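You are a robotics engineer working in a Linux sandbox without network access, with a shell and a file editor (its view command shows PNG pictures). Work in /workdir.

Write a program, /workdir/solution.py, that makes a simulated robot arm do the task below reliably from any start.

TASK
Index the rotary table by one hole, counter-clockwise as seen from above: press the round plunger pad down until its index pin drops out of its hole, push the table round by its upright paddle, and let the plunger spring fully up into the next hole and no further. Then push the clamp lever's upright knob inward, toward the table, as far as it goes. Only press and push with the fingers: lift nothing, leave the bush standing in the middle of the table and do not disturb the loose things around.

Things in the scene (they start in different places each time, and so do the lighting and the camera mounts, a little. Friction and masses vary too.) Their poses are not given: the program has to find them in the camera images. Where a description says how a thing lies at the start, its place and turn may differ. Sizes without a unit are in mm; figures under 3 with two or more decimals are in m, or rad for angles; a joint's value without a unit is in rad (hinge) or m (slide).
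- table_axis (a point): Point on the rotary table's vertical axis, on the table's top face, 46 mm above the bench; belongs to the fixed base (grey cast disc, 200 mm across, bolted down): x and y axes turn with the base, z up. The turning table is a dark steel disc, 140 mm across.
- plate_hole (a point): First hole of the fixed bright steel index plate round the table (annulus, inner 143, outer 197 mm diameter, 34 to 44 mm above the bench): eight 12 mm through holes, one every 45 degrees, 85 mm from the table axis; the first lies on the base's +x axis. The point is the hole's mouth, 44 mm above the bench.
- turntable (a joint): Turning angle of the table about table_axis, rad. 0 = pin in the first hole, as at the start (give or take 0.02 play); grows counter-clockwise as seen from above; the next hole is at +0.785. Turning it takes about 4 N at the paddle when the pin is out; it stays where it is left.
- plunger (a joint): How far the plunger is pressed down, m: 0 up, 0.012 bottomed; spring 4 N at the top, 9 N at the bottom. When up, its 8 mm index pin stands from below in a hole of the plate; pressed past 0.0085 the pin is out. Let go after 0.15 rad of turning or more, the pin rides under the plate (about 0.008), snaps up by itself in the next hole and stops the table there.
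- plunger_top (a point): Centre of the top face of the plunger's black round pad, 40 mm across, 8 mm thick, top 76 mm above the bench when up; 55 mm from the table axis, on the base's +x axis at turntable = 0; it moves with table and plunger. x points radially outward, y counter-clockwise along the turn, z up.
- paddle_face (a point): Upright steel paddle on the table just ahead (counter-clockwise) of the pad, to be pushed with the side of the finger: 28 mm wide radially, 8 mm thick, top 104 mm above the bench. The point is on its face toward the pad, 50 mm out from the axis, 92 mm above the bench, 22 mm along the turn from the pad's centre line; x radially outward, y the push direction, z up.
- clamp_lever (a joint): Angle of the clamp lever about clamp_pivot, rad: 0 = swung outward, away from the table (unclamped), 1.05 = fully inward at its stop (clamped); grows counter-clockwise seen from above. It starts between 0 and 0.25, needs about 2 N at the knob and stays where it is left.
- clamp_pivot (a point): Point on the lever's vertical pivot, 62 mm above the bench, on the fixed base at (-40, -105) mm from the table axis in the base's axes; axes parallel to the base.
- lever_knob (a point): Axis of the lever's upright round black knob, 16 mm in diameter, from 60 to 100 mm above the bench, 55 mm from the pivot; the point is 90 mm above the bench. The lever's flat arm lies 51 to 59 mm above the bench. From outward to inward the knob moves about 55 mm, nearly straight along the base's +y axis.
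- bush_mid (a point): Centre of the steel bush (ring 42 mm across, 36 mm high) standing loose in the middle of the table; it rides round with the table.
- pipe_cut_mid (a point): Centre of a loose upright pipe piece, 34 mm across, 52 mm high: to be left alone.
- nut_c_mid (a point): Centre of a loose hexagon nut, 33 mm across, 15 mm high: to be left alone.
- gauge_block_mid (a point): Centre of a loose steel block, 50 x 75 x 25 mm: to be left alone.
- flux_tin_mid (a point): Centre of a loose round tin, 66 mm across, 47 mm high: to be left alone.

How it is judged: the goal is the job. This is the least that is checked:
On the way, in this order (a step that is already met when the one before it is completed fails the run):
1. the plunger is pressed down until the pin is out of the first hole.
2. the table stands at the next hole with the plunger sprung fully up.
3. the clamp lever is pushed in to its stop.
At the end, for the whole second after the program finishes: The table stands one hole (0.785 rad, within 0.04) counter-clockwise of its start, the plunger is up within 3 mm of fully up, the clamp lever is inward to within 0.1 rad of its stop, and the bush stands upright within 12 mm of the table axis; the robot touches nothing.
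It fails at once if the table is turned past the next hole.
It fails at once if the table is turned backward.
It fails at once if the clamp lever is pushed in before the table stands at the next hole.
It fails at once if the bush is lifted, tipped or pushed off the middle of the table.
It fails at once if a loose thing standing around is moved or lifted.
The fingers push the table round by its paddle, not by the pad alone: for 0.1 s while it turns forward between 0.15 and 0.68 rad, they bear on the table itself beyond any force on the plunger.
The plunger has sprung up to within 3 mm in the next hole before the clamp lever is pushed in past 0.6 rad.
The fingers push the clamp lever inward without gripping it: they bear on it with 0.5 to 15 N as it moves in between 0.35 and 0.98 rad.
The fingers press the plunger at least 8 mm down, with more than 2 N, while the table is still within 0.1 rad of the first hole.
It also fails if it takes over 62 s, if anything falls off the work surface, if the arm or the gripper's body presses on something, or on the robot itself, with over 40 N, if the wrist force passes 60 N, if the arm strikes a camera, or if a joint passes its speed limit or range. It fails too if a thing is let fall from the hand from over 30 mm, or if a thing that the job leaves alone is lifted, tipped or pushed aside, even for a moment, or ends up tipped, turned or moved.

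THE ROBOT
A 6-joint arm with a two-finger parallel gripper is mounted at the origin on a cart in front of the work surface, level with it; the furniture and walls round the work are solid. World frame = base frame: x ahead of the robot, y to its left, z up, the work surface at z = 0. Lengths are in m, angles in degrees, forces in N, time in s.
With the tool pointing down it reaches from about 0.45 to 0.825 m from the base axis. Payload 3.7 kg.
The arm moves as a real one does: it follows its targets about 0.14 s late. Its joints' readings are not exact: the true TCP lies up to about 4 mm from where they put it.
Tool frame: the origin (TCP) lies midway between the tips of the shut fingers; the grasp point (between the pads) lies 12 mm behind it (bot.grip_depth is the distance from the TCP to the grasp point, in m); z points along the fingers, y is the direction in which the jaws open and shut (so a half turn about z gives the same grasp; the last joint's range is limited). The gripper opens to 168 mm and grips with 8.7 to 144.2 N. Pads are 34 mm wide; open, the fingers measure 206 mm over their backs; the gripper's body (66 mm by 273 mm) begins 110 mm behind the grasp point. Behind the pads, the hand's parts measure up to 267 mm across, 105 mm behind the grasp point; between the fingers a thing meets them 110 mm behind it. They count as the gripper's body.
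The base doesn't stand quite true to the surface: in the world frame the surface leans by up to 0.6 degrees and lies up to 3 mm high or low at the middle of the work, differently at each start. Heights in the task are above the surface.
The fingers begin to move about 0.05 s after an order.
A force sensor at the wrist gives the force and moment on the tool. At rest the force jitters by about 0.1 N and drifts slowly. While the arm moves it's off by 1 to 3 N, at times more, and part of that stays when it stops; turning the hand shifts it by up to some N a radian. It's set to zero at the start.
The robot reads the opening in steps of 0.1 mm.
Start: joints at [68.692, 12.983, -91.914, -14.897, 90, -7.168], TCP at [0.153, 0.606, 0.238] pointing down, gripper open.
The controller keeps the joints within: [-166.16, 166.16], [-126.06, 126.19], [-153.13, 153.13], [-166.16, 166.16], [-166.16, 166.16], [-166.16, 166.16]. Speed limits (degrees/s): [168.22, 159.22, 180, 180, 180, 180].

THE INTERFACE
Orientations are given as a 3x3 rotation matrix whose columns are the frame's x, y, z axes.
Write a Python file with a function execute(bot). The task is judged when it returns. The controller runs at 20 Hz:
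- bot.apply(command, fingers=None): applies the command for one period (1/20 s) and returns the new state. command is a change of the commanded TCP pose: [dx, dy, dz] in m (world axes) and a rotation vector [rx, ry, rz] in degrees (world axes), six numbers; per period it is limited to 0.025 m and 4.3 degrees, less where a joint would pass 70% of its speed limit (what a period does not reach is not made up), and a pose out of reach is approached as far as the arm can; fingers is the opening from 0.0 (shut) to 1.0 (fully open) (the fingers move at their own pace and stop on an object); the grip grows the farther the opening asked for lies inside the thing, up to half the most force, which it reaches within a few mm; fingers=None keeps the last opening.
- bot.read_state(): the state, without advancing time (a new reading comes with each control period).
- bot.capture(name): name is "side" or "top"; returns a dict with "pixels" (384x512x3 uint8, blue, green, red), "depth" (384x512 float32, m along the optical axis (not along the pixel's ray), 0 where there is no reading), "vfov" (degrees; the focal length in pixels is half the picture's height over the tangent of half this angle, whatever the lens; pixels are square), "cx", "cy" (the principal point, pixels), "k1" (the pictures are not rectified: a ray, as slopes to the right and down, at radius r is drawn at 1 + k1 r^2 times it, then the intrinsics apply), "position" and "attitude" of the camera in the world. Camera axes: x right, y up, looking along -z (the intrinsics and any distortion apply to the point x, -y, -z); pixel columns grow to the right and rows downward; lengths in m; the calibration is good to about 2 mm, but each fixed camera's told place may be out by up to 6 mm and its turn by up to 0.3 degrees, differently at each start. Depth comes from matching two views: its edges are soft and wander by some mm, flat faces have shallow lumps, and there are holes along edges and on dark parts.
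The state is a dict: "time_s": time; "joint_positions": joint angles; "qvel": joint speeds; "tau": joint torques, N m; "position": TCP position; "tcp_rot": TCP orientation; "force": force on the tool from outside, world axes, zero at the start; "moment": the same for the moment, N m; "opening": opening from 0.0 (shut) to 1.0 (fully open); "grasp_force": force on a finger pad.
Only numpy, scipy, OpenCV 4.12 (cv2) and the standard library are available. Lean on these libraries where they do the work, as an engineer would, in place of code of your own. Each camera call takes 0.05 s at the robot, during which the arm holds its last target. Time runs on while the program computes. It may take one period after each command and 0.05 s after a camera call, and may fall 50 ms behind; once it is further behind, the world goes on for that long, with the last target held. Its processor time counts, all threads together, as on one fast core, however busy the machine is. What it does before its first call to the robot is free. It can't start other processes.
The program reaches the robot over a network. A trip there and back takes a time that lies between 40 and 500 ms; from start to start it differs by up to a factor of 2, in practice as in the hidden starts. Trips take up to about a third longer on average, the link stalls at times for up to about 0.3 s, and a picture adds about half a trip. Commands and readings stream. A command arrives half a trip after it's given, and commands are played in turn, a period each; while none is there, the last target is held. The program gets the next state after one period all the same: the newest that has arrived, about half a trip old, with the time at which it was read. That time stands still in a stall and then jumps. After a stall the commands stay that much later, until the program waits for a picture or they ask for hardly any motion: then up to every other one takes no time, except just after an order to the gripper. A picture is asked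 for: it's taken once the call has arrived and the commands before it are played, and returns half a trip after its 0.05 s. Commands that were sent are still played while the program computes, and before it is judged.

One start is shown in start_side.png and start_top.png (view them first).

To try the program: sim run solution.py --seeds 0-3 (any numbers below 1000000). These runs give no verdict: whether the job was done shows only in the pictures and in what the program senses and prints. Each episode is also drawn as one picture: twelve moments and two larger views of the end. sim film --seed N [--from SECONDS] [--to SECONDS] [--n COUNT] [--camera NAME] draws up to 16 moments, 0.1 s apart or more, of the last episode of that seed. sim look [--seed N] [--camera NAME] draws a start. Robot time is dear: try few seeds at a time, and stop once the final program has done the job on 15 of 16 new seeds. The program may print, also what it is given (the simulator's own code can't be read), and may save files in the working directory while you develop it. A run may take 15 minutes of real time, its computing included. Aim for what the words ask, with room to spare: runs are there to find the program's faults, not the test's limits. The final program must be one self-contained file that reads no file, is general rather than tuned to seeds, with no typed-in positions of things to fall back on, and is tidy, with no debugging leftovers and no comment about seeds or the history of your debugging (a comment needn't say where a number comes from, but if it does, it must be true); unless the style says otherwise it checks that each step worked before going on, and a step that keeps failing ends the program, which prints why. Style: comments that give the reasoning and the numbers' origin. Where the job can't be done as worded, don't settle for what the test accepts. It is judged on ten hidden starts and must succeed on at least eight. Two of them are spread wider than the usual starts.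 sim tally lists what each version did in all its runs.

View /workdir/start_side.png

View /workdir/start_top.png

```bash
cd /workdir; ls -la; sim --help; sim run --help; sim look --help; sim film --help; nproc; python3 -c "import matplotlib; print('mpl')"
```

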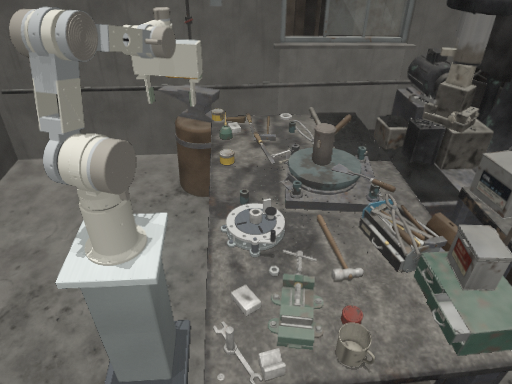

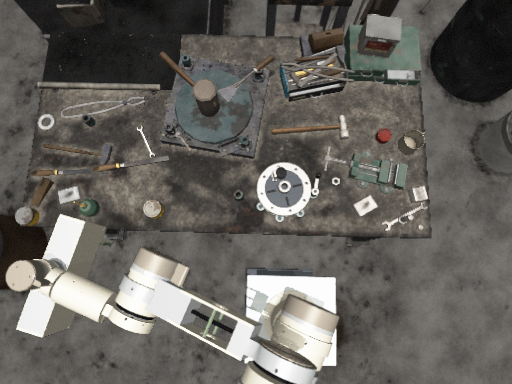

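```text
total 624
drwxr-xr-x  3 agent agent   4096 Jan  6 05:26 .
drwxr-xr-x 23 root  root    4096 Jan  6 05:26 ..
drwxr-xr-x  2 agent agent   4096 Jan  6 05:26 pics
-rw-r--r--  1 agent agent 280560 Jan  1  1970 start_side.png
-rw-r--r--  1 agent agent 342067 Jan  1  1970 start_top.png
usage: sim [-h] {run,look,film,tally} ...

positional arguments:
  {run,look,film,tally}

options:
  -h, --help            show this help message and exit
usage: sim run [-h] [--seeds SEEDS] [--film] program

positional arguments:
  program

options:
  -h, --help     show this help message and exit
  --seeds SEEDS
  --film
usage: sim look [-h] [--seed SEED] [--camera CAMERA]

options:
  -h, --help       show this help message and exit
  --seed SEED
  --camera CAMERA
usage: sim film [-h] [--seed SEED] [--from START] [--to STOP] [--n N]
                [--camera CAMERA]

options:
  -h, --help       show this help message and exit
  --seed SEED
  --from START
  --to STOP
  --n N
  --camera CAMERA
4
Traceback (most recent call last):
  File "<string>", line 1, in <module>
    import matplotlib; print('mpl')
    ^^^^^^^^^^^^^^^^^
ModuleNotFoundError: No module named 'matplotlib'
```

```bash
cd /workdir; mkdir -p data; cat > grab.py <<'E'
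import pickle, time, numpy as np, os
def execute(bot):
    s=bot.read_state()
    out={'state':s,'caps':[]}
    for i in range(3):
        for n in ('top','side'):
            c=bot.capture(n); c['name']=n; out['caps'].append(c)
            print(n,bot.read_state()['time_s'])
    c=out['caps']
    for k in c[:2]: print({a:b for a,b in k.items() if a not in('pixels','depth')})
    print(s, bot.grip_depth, dir(bot))
    tag='%.4f'%c[0]['position'][0]
    pickle.dump(out,open('/workdir/data/g_%s.pkl'%tag,'wb'))
    print(tag)
E
sim run grab.py --seeds 0-1; ls data pics; sim tally
```

```text
seed 0: ran (2.05 s)
  peaks (forces smoothed over 0.04 s; joint_speed as a share of its limit): {'wrist_N': 0.03, 'joint_speed': 0.0}
  printed:
    top 0.1
    side 0.2167
    top 0.35
    side 0.4917
    top 0.6
    side 0.7167
    {'vfov': 54.53864408938845, 'cx': 254.15053708756417, 'cy': 184.26236185838525, 'k1': -0.023863614415852934, 'position': array([0.20558414, 0.14910587, 1.37017553]), 'attitude': array([[-0.00428679,  0.97745041, -0.21112155],
           [-0.99998079, -0.00513555, -0.00347211],
           [-0.00447804,  0.21110261,  0.97745365]]), 'name': 'top'}
    {'vfov': 54.431345404409555, 'cx': 255.35577148280876, 'cy': 193.39425762080594, 'k1': -0.057610417568270234, 'position': array([ 0.36281605, -0.94683451,  0.82239104]), 'attitude': array([[ 0.99403519,  0.0771432 , -0.0770907 ],
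           [-0.10712306,  0.55801688, -0.82288627],
           [-0.02046217,  0.8262361 ,  0.56295223]]), 'name': 'side'}
    {'time_s': 0.0, 'joint_positions': array([ 68.69160761,  13.01931328, -91.95668798, -14.86979456,
            90.00018978,  -7.16856897]), 'qvel': array([ 0.05947605, -0.03994174, -0.12507171, -0.01157567, -0.08508594,
           -0.00901788]), 'tau': array([ 1.48630696e-03, -4.47347715e+01,  3.36209373e+01, -8.83981127e+00,
           -9.50314815e-03,  2.48656724e-02]), 'position': array([0.15249834, 0.60561843, 0.23758682]), 'tcp_rot': array([[ 2.44288443e-01,  9.69702376e-01, -6.76681497e-04],
           [ 9.69700869e-01, -2.44289268e-01, -1.72573227e-03],
           [-1.83875271e-03, -2.34602187e-04, -9.99998282e-01]]), 'force': array([0., 0., 0.]), 'moment': array([-8.42043260e-05, -1.18478177e-03,  7.16686813e-04]), 'grasp_force': 0.0, 'opening': 1.0000654683966193} 0.0115 ['PlanningError', '__class__', '__delattr__', '__dict__', '__dir__', '__doc__', '__eq__', '__format__', '__ge__', '__getattribute__', '__getstate__', '__gt__', '__hash__', '__init__', '__init_subclass__', '__le__', '__lt__', '__module__', '__ne__', '__new__', '__reduce__', '__reduce_ex__', '__repr__', '__setattr__', '__sizeof__', '__str__', '__subclasshook__', '__weakref__', 'apply', 'capture', 'grip_depth', 'read_state']
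    0.2056
seed 1: ran (2.02 s)
  peaks (forces smoothed over 0.04 s; joint_speed as a share of its limit): {'wrist_N': 0.03, 'joint_speed': 0.0}
  printed:
    top 0.0917
    side 0.2167
    top 0.3417
    side 0.4583
    top 0.5833
    side 0.6917
    {'vfov': 54.53864408938845, 'cx': 254.15053708756417, 'cy': 184.26236185838525, 'k1': -0.023863614415852934, 'position': array([0.21641638, 0.14678818, 1.36492454]), 'attitude': array([[-0.01895388,  0.98363567, -0.17916926],
           [-0.99981271, -0.01794613,  0.00724387],
           [ 0.00390994,  0.179273  ,  0.9837916 ]]), 'name': 'top'}
    {'vfov': 54.431345404409555, 'cx': 255.35577148280876, 'cy': 193.39425762080594, 'k1': -0.057610417568270234, 'position': array([ 0.38729502, -0.93678279,  0.85011869]), 'attitude': array([[ 0.99603267,  0.06602447, -0.05966317],
           [-0.08721922,  0.59128575, -0.80173185],
           [-0.01765594,  0.80375489,  0.59469853]]), 'name': 'side'}
    {'time_s': 0.0, 'joint_positions': array([ 68.69226657,  13.01939935, -91.91579622, -14.86991947,
            90.00055116,  -7.16751412]), 'qvel': array([-0.02235624,  0.01794294, -0.05631442, -0.00744204,  0.1285663 ,
            0.10743617]), 'tau': array([-3.23255837e-01, -4.44843861e+01,  3.71373525e+01, -8.86702942e+00,
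            3.99449019e-02,  5.77589971e-02]), 'position': array([0.1525929 , 0.60588594, 0.23797492]), 'tcp_rot': array([[ 2.44295529e-01,  9.69700735e-01, -4.22951044e-04],
           [ 9.69700170e-01, -2.44295848e-01, -1.05790813e-03],
           [-1.12917948e-03, -1.51693472e-04, -9.99999351e-01]]), 'force': array([0., 0., 0.]), 'moment': array([0.01373229, 0.00915433, 0.00517448]), 'grasp_force': 0.0, 'opening': 1.0000654683966193} 0.0115 ['PlanningError', '__class__', '__delattr__', '__dict__', '__dir__', '__doc__', '__eq__', '__format__', '__ge__', '__getattribute__', '__getstate__', '__gt__', '__hash__', '__init__', '__init_subclass__', '__le__', '__lt__', '__module__', '__ne__', '__new__', '__reduce__', '__reduce_ex__', '__repr__', '__setattr__', '__sizeof__', '__str__', '__subclasshook__', '__weakref__', 'apply', 'capture', 'grip_depth', 'read_state']
    0.2164
2 run
data:
g_0.2056.pkl
g_0.2164.pkl

pics:
version 1, grab.py: 2 runs, on seeds 0-1; peak wrist force 0 N, highest fall 0 mm, largest shift of a thing to be left alone 0 mm
The program as it stands hasn't run.
```

```bash
cd /workdir; cat > view.py <<'E'
import pickle,sys,numpy as np,cv2,glob
def cloud(c):
    h,w=c['depth'].shape; f=h/2/np.tan(np.radians(c['vfov'])/2)
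    u,v=np.meshgrid(np.arange(w),np.arange(h))
    xd=(u-c['cx'])/f; yd=(v-c['cy'])/f; x,y=xd,yd
    for _ in range(8):
        s=1+c['k1']*(x*x+y*y); x=xd/s;y=yd/s
    d=c['depth']
    return np.stack([x*d,-y*d,-d],-1)@c['attitude'].T+c['position']
def proj(c,P):
    f=192/np.tan(np.radians(c['vfov'])/2)
    q=(P-c['position'])@c['attitude']; x=q[...,0]/-q[...,2]; y=q[...,1]/q[...,2]
    s=1+c['k1']*(x*x+y*y); return np.stack([c['cx']+f*x*s,c['cy']+f*y*s],-1)
if __name__=='__main__':
  rows=[]
  for fn in sorted(glob.glob('data/g_*.pkl')):
    o=pickle.load(open(fn,'rb')); row=[]
    for c in o['caps'][:2]:
        P=cloud(c)
        if c['name']=='top':
            m=(P[...,2]>.035)&(P[...,2]<.055)&(c['pixels'].min(-1)>190)&(P[...,0]>.4)&(P[...,0]<.8)&(abs(P[...,1])<.3)
            ctr=np.median(P[m],0); print(ctr)
        u,v=proj(c,ctr).astype(int)
        sl=np.s_[v-48:v+48,u-48:u+48]
        row.append(cv2.resize(c['pixels'][sl],None,fx=5,fy=5,interpolation=cv2.INTER_CUBIC))
        z=cv2.applyColorMap(np.clip((P[...,2]+.01)/.12*255,0,255).astype('u1'),cv2.COLORMAP_TURBO); z[c['depth']==0]=0
        row.append(cv2.resize(z[sl],None,fx=5,fy=5,interpolation=cv2.INTER_NEAREST))
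    rows.append(np.hstack(row))
  cv2.imwrite('v.png',np.vstack(rows))
E
python3 view.py; sim look --seed 2; sim look --seed 3 --camera side; ls pics
```

View /workdir/v.png

```text
[0.46676499 0.15414495 0.04577778]
[0.46391277 0.22827286 0.03868958]
picture: /workdir/pics/look_1.png
picture: /workdir/pics/look_2.png
look_1.png
look_2.png
```

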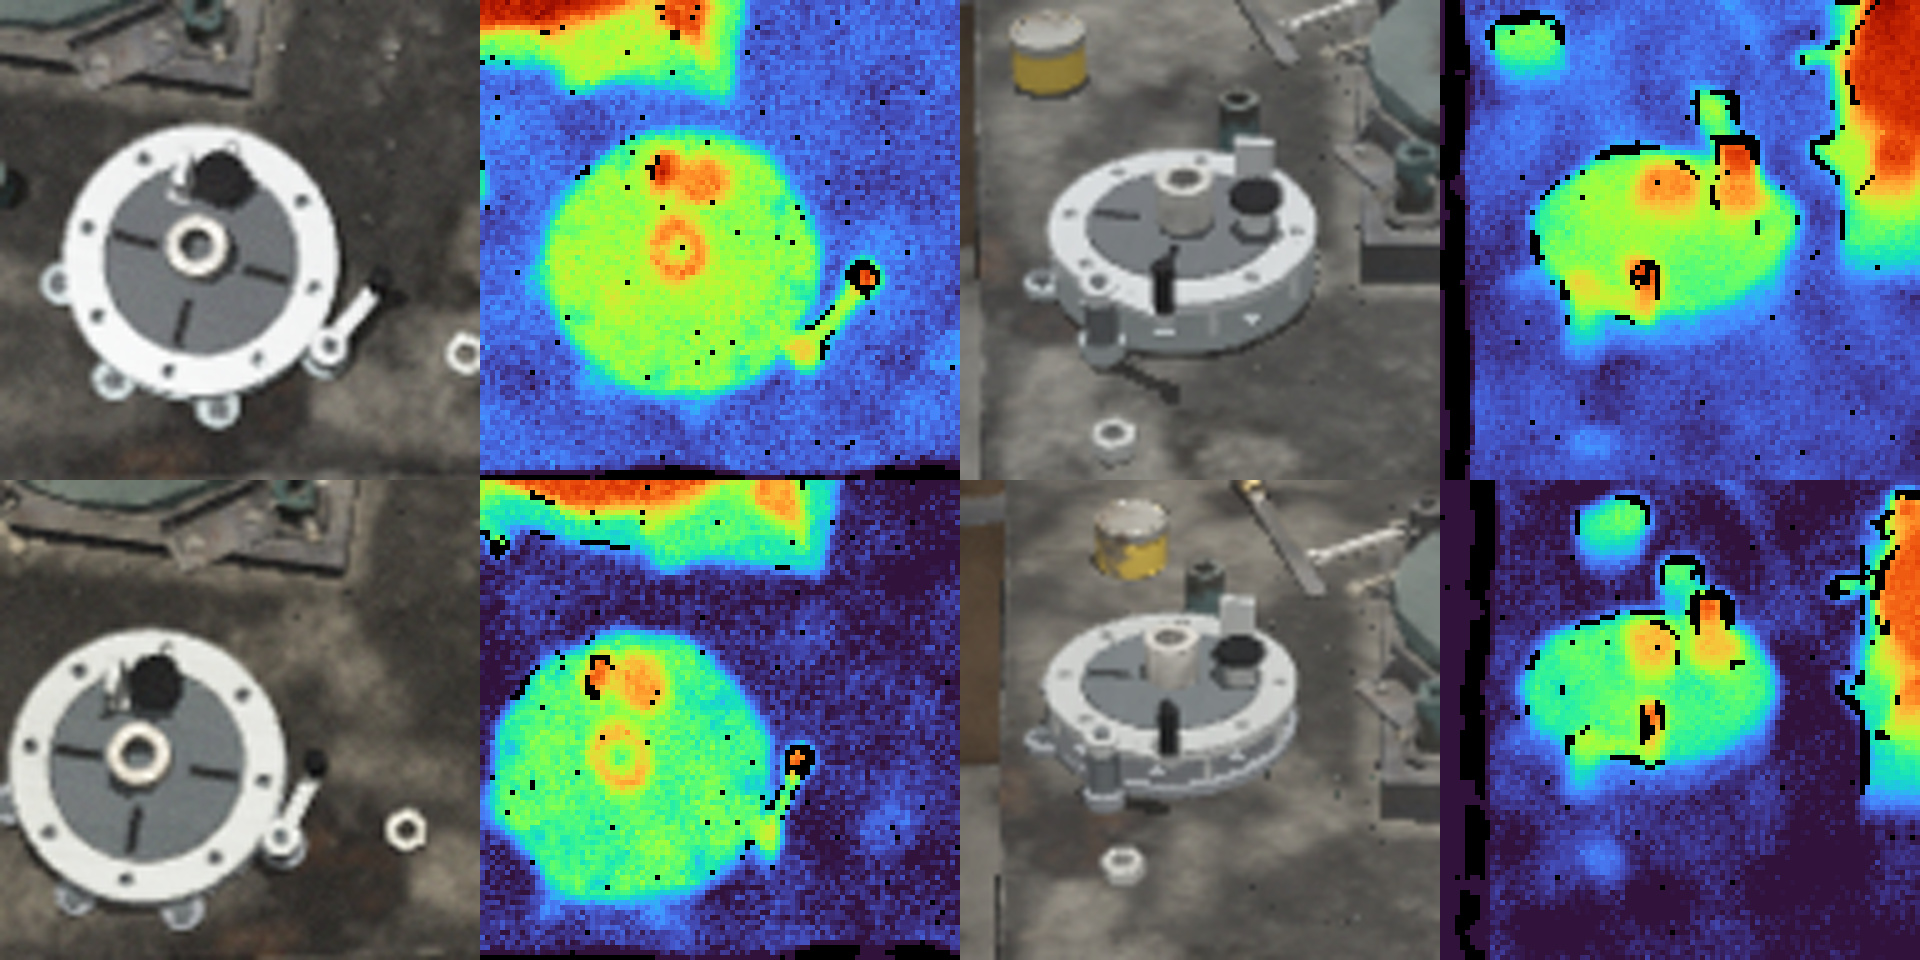

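View /workdir/pics/look_1.png

View /workdir/pics/look_2.png

```bash
cd /workdir; python3 -c "
import cv2
a=cv2.imread('start_side.png');print(a.shape)
b=cv2.imread('start_top.png')
cv2.imwrite('v2.png',cv2.hconcat([cv2.resize(a[0:130,110:240],None,fx=7,fy=7,interpolation=cv2.INTER_CUBIC),cv2.resize(b[210:340,0:130],None,fx=7,fy=7,interpolation=cv2.INTER_CUBIC)]))"; ls -la pics
```

View /workdir/v2.png

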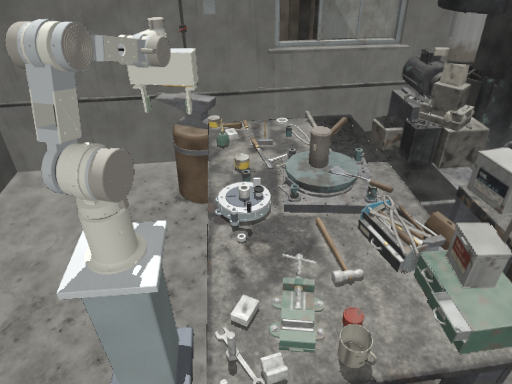

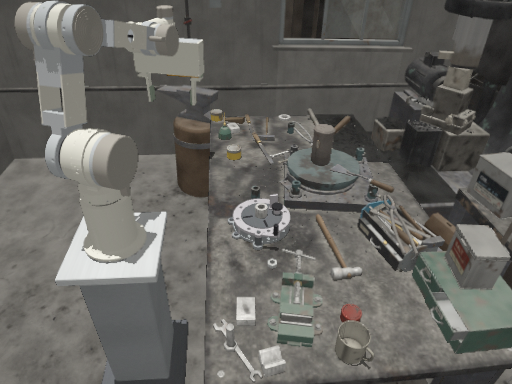

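```text
(384, 512, 3)
total 572
drwxr-xr-x 2 agent agent   4096 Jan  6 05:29 .
drwxr-xr-x 4 agent agent   4096 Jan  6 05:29 ..
-rw-r--r-- 1 agent agent 288237 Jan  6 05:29 look_1.png
-rw-r--r-- 1 agent agent 284336 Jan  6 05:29 look_2.png
```

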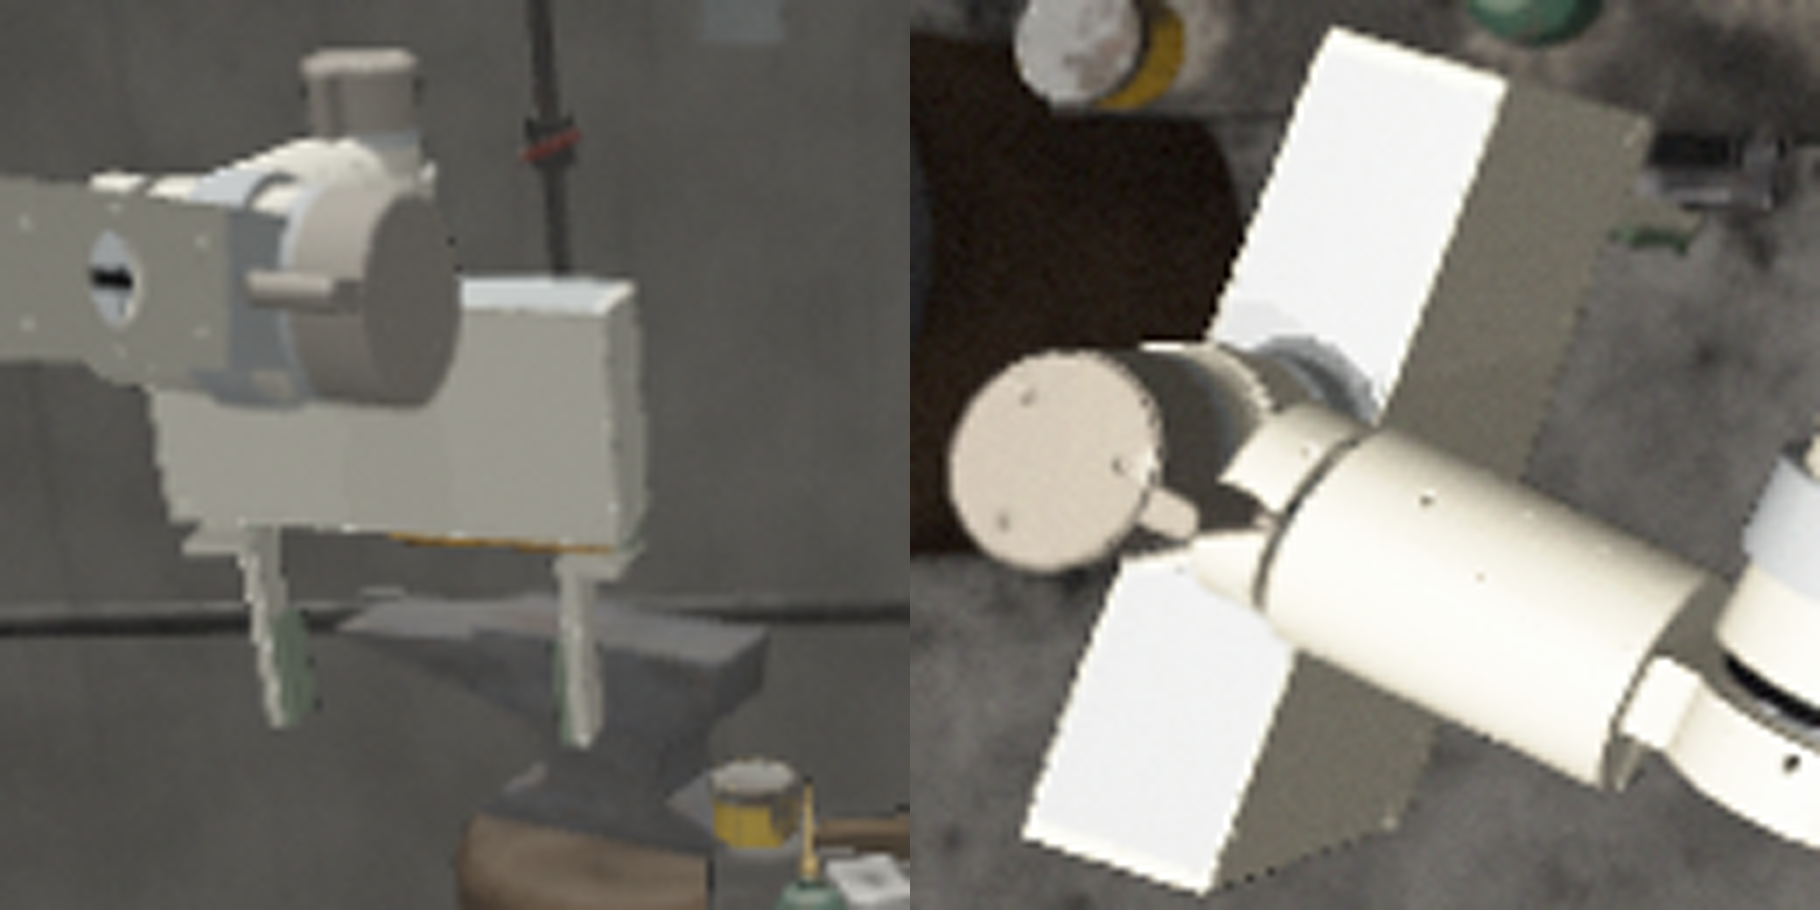

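```bash
cd /workdir; for s in 4 5 6 7 8 9 10 11 12; do sim look --seed $s --camera top; done >/dev/null; python3 -c "
import cv2,numpy as np
im=[cv2.resize(cv2.imread('pics/look_%d.png'%i)[70:260,140:400],None,fx=2.3,fy=2.3) for i in range(3,12)]
cv2.imwrite('v2.png',np.vstack([np.hstack(im[i:i+3]) for i in (0,3,6)]))
import pickle,view
o=pickle.load(open('data/g_0.2056.pkl','rb'))
for c in o['caps'][:2]:
  P=view.cloud(c); ok=c['depth']>0
  for zl in (.12,.15,.18):
    m=ok&(P[...,2]>zl)&(P[...,0]>.42)&(P[...,0]<.9)&(abs(P[...,1]-.05)<.4)
    print(zl,m.sum(),P[m].min(0) if m.any() else 0,P[m].max(0) if m.any() else 0)
a,b=o['caps'][0],o['caps'][2]
print(np.std(a['pixels'].astype(float)-b['pixels']),np.median(abs(a['depth']-b['depth'])))
"
```

View /workdir/v2.png

```text
0.12 978 [0.70714155 0.1412457  0.1200394 ] [0.89826051 0.44970214 0.26191911]
0.15 861 [0.70714155 0.27267657 0.15026505] [0.88844794 0.44970214 0.26191911]
0.18 756 [0.70748049 0.27267657 0.1806843 ] [0.88844794 0.44905788 0.26191911]
0.12 715 [0.71037939 0.2721576  0.12001625] [0.8711511  0.44897638 0.25506483]
0.15 582 [0.71210318 0.2721576  0.15023867] [0.8711511  0.44897638 0.25506483]
0.18 440 [0.71210318 0.27567183 0.18026455] [0.8711511  0.44897638 0.25506483]
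2.7776813093109554 0.0041692257
```

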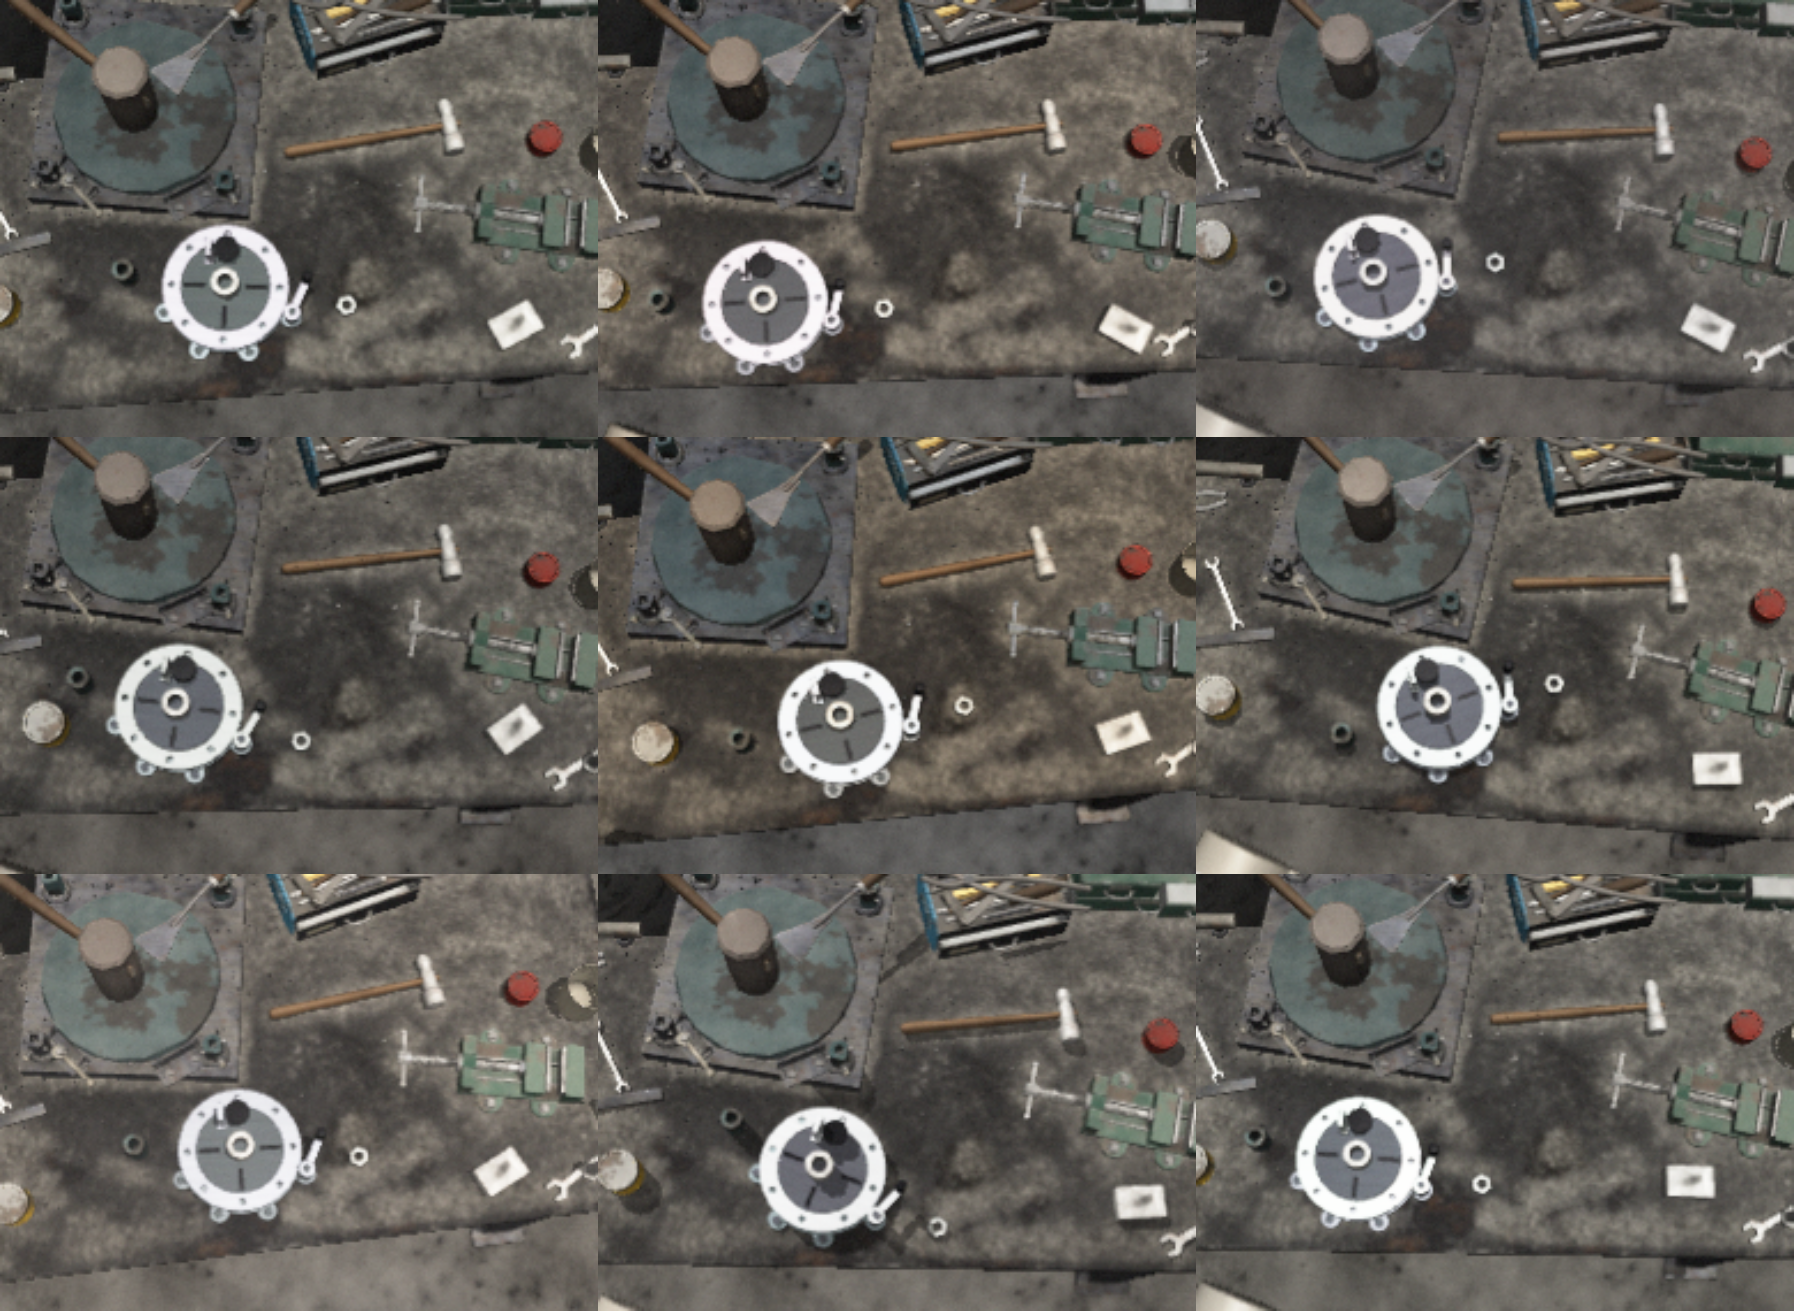

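```bash
cd /workdir; cat > percep.py <<'E'
import cv2
import numpy as np
from scipy.ndimage import gaussian_filter1d, map_coordinates
from scipy.optimize import least_squares
from scipy.spatial.transform import Rotation

PLATE_Z, PLATE_R_IN, PLATE_R_OUT, HOLE_R = 0.044, 0.0715, 0.0985, 0.085
PAD_R, PAD_Z = 0.055, 0.076
PIVOT = np.array([-0.040, -0.105]); LEVER_LEN=0.055; LEVER_STOP=1.05; LEVER_ARM_Z=0.059
class Failure(Exception): pass

def unit(angle):
    return np.stack([np.cos(angle), np.sin(angle)], axis=-1)

def turned(xy, angle):
    c, s = np.cos(angle), np.sin(angle)
    return np.asarray(xy) @ np.array([[c, s], [-s, c]])

class View:
    def __init__(self, shot):
        self.grey = cv2.cvtColor(shot["pixels"], cv2.COLOR_BGR2GRAY).astype(np.float32)
        self.depth = shot["depth"]
        self.position = np.asarray(shot["position"], float)
        self.axes = np.asarray(shot["attitude"]) * [1, -1, -1]
        self.focal = self.grey.shape[0] / 2 / np.tan(np.radians(shot["vfov"]) / 2)
        self.centre = np.array([shot["cx"], shot["cy"]])
        self.k1 = shot["k1"]

    def project(self, xy, z):
        xy = np.asarray(xy)
        p = (np.concatenate([xy, np.full(xy.shape[:-1] + (1,), z)], axis=-1) - self.position) @ self.axes
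        slope = p[..., :2] / p[..., 2:]
        return self.centre + self.focal * slope * (1 + self.k1 * np.sum(slope ** 2, axis=-1, keepdims=True)), p[..., 2]

    def brightness(self, xy, z):
        px, _ = self.project(xy, z)
        return map_coordinates(self.grey, [px[..., 1], px[..., 0]], order=1, mode="nearest")

    def height(self, xy, z):
        px, expected = self.project(xy, z)
        depth = map_coordinates(self.depth, [px[..., 1], px[..., 0]], order=0)
        seen = self.position[2] + (z - self.position[2]) * depth / expected
        return np.where(depth > 0, seen, np.nan)

def find_plate(top):
    cell = 0.004
    grid = np.stack(np.meshgrid(np.arange(0.25, 1.0, cell), np.arange(-0.65, 0.65, cell), indexing="ij"), axis=-1)
    span = np.arange(-28, 29) * cell
    r = np.hypot(*np.meshgrid(span, span))
    ring = ((r > PLATE_R_IN) & (r < PLATE_R_OUT)).astype(np.float32)
    score = cv2.matchTemplate(top.brightness(grid, PLATE_Z), ring, cv2.TM_CCOEFF_NORMED)
    i, j = np.unravel_index(np.argmax(score), score.shape)
    s2=score.copy(); s2[max(i-15,0):i+15,max(j-15,0):j+15]=0
    print('score',score.max(),s2.max())
    return grid[i + 28, j + 28]

def fit_plate(view, centre):
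    rays = unit(np.linspace(0, 2 * np.pi, 120, endpoint=False))
    for reach in (0.016, 0.007, 0.005):
        offsets = np.arange(-reach, reach, 0.00025)
        points, radii = [], []
        for radius, sign in ((PLATE_R_IN, 1), (PLATE_R_OUT, -1)):
            profile = view.brightness(centre + rays[:, None] * (radius + offsets)[:, None], PLATE_Z)
            rise = sign * gaussian_filter1d(profile, 5, axis=1, order=1, mode="nearest")
            strong = rise.max(axis=1) > 0.5 * np.median(rise.max(axis=1))
            points.append((centre + rays * (radius + offsets[rise.argmax(axis=1)])[:, None])[strong])
            radii.append(np.full(strong.sum(), radius))
        points, radii = np.vstack(points), np.concatenate(radii)
        fit = least_squares(lambda p: np.linalg.norm(points - p[:2], axis=1) - radii * p[2], [*centre, 1.0], loss="cauchy", f_scale=0.001)
        centre = fit.x[:2]
    print('fit',fit.x,np.median(abs(fit.fun)))
    return centre

def disc(radius):
    return np.vstack([unit(np.linspace(0, 2 * np.pi, n, endpoint=False)) * radius * k for k, n in ((0.3, 6), (0.65, 12), (1.0, 18))])

def pad_bearing(view, centre):
    angles = np.radians(np.arange(-180, 180, 0.5))
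    spots = centre + PAD_R * unit(angles)[:, None] + disc(0.019)
    shade = view.brightness(spots, PAD_Z).mean(axis=1)
    return angles[shade.argmin()]

def hole_bearing(view, centre, rough):
    angles = rough + np.radians(np.arange(-22.5, 22.5, 0.25))
    holes = HOLE_R * unit(angles[:, None] + np.arange(8) * np.pi / 4)
    shade = view.brightness(centre + holes[:, :, None] + disc(0.005), PLATE_Z).mean(axis=2)
    return angles[np.sort(shade,axis=1)[:,1:].mean(axis=1).argmin()]

def knob_xy(lever):
    return PIVOT + LEVER_LEN * unit(lever - LEVER_STOP / 2)

def lever_angle(view, centre, yaw):
    angles = np.arange(-0.2, 1.3, 0.01)
    spots = centre + turned(knob_xy(angles), yaw)[:, None] + disc(0.007)
    dark = sum(view.brightness(spots, z).mean(axis=1) for z in (0.07,0.085,0.1))/3
    h=np.nan_to_num(view.height(spots,.095),nan=.08).mean(1)
    arm = centre + turned(PIVOT+unit(angles-.525)[:,None]*np.linspace(.02,.04,6)[:,None],yaw)
    b=gaussian_filter1d(view.brightness(arm,.059).mean(1),8)
    return angles[dark.argmin()], angles[h.argmax()], angles[b.argmax()]
E
cat > t.py <<'E'
from percep import *
import pickle,glob,time
for fn in sorted(glob.glob('data/g_*.pkl')):
  o=pickle.load(open(fn,'rb'))
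  for k in (0,2):
    top,side=View(o['caps'][k]),View(o['caps'][k+1])
    t=time.time()
    c=find_plate(top); 
    for v in (top,side):
        c1=fit_plate(v,c); a=pad_bearing(v,c1); y=hole_bearing(v,c1,a)
        print('   ',np.degrees([a,y]),lever_angle(v,c1,y),np.nanmedian(v.height(c1+disc(.085),.044)))
    print(time.time()-t)
E
python3 t.py
```

```text
score 0.7898555 0.2950615
fit [0.45956008 0.18472131 1.0073453 ] 0.0007966798902812253
    [-18.  -15.5] (np.float64(-0.14999999999999997), np.float64(0.030000000000000193), np.float64(1.2900000000000014)) 0.049712011316905946
fit [0.45305812 0.18926876 1.01086867] 0.0006691821494616557
    [-22.   -15.25] (np.float64(0.08000000000000024), np.float64(0.07000000000000023), np.float64(0.09000000000000025)) 0.04761442149708994
0.06453704833984375
score 0.7899322 0.29357338
fit [0.45957971 0.18472157 1.00706585] 0.0007789101163531639
    [-18.  -15.5] (np.float64(-0.15999999999999998), np.float64(0.12000000000000027), np.float64(1.2900000000000014)) 0.051088295009798945
fit [0.45306061 0.18927516 1.01085585] 0.000640325158917196
    [-22.   -15.25] (np.float64(0.08000000000000024), np.float64(0.010000000000000175), np.float64(0.09000000000000025)) 0.04716175745577339
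0.056383371353149414
score 0.789012 0.29838404
fit [0.43435565 0.3003018  1.00139235] 0.00040957161387823737
    [-10.   -9.5] (np.float64(0.21000000000000035), np.float64(0.1600000000000003), np.float64(1.2900000000000014)) 0.04173586182207456
fit [0.44210733 0.28629211 1.00000461] 0.0007606959904661176
    [-20.    -9.25] (np.float64(0.1500000000000003), np.float64(0.22000000000000036), np.float64(0.7300000000000009)) 0.0394949868373865
0.053395986557006836
score 0.78904766 0.296338
fit [0.43434207 0.30031168 1.00119672] 0.0005622622078996914
    [-12.   -9.5] (np.float64(0.21000000000000035), np.float64(0.1500000000000003), np.float64(1.2900000000000014)) 0.03852083219052349
fit [0.44211334 0.28632738 1.00018711] 0.000777054490987944
    [-20.    -9.25] (np.float64(0.1500000000000003), np.float64(0.22000000000000036), np.float64(0.7200000000000009)) 0.040724130539289805
0.049649715423583984
```

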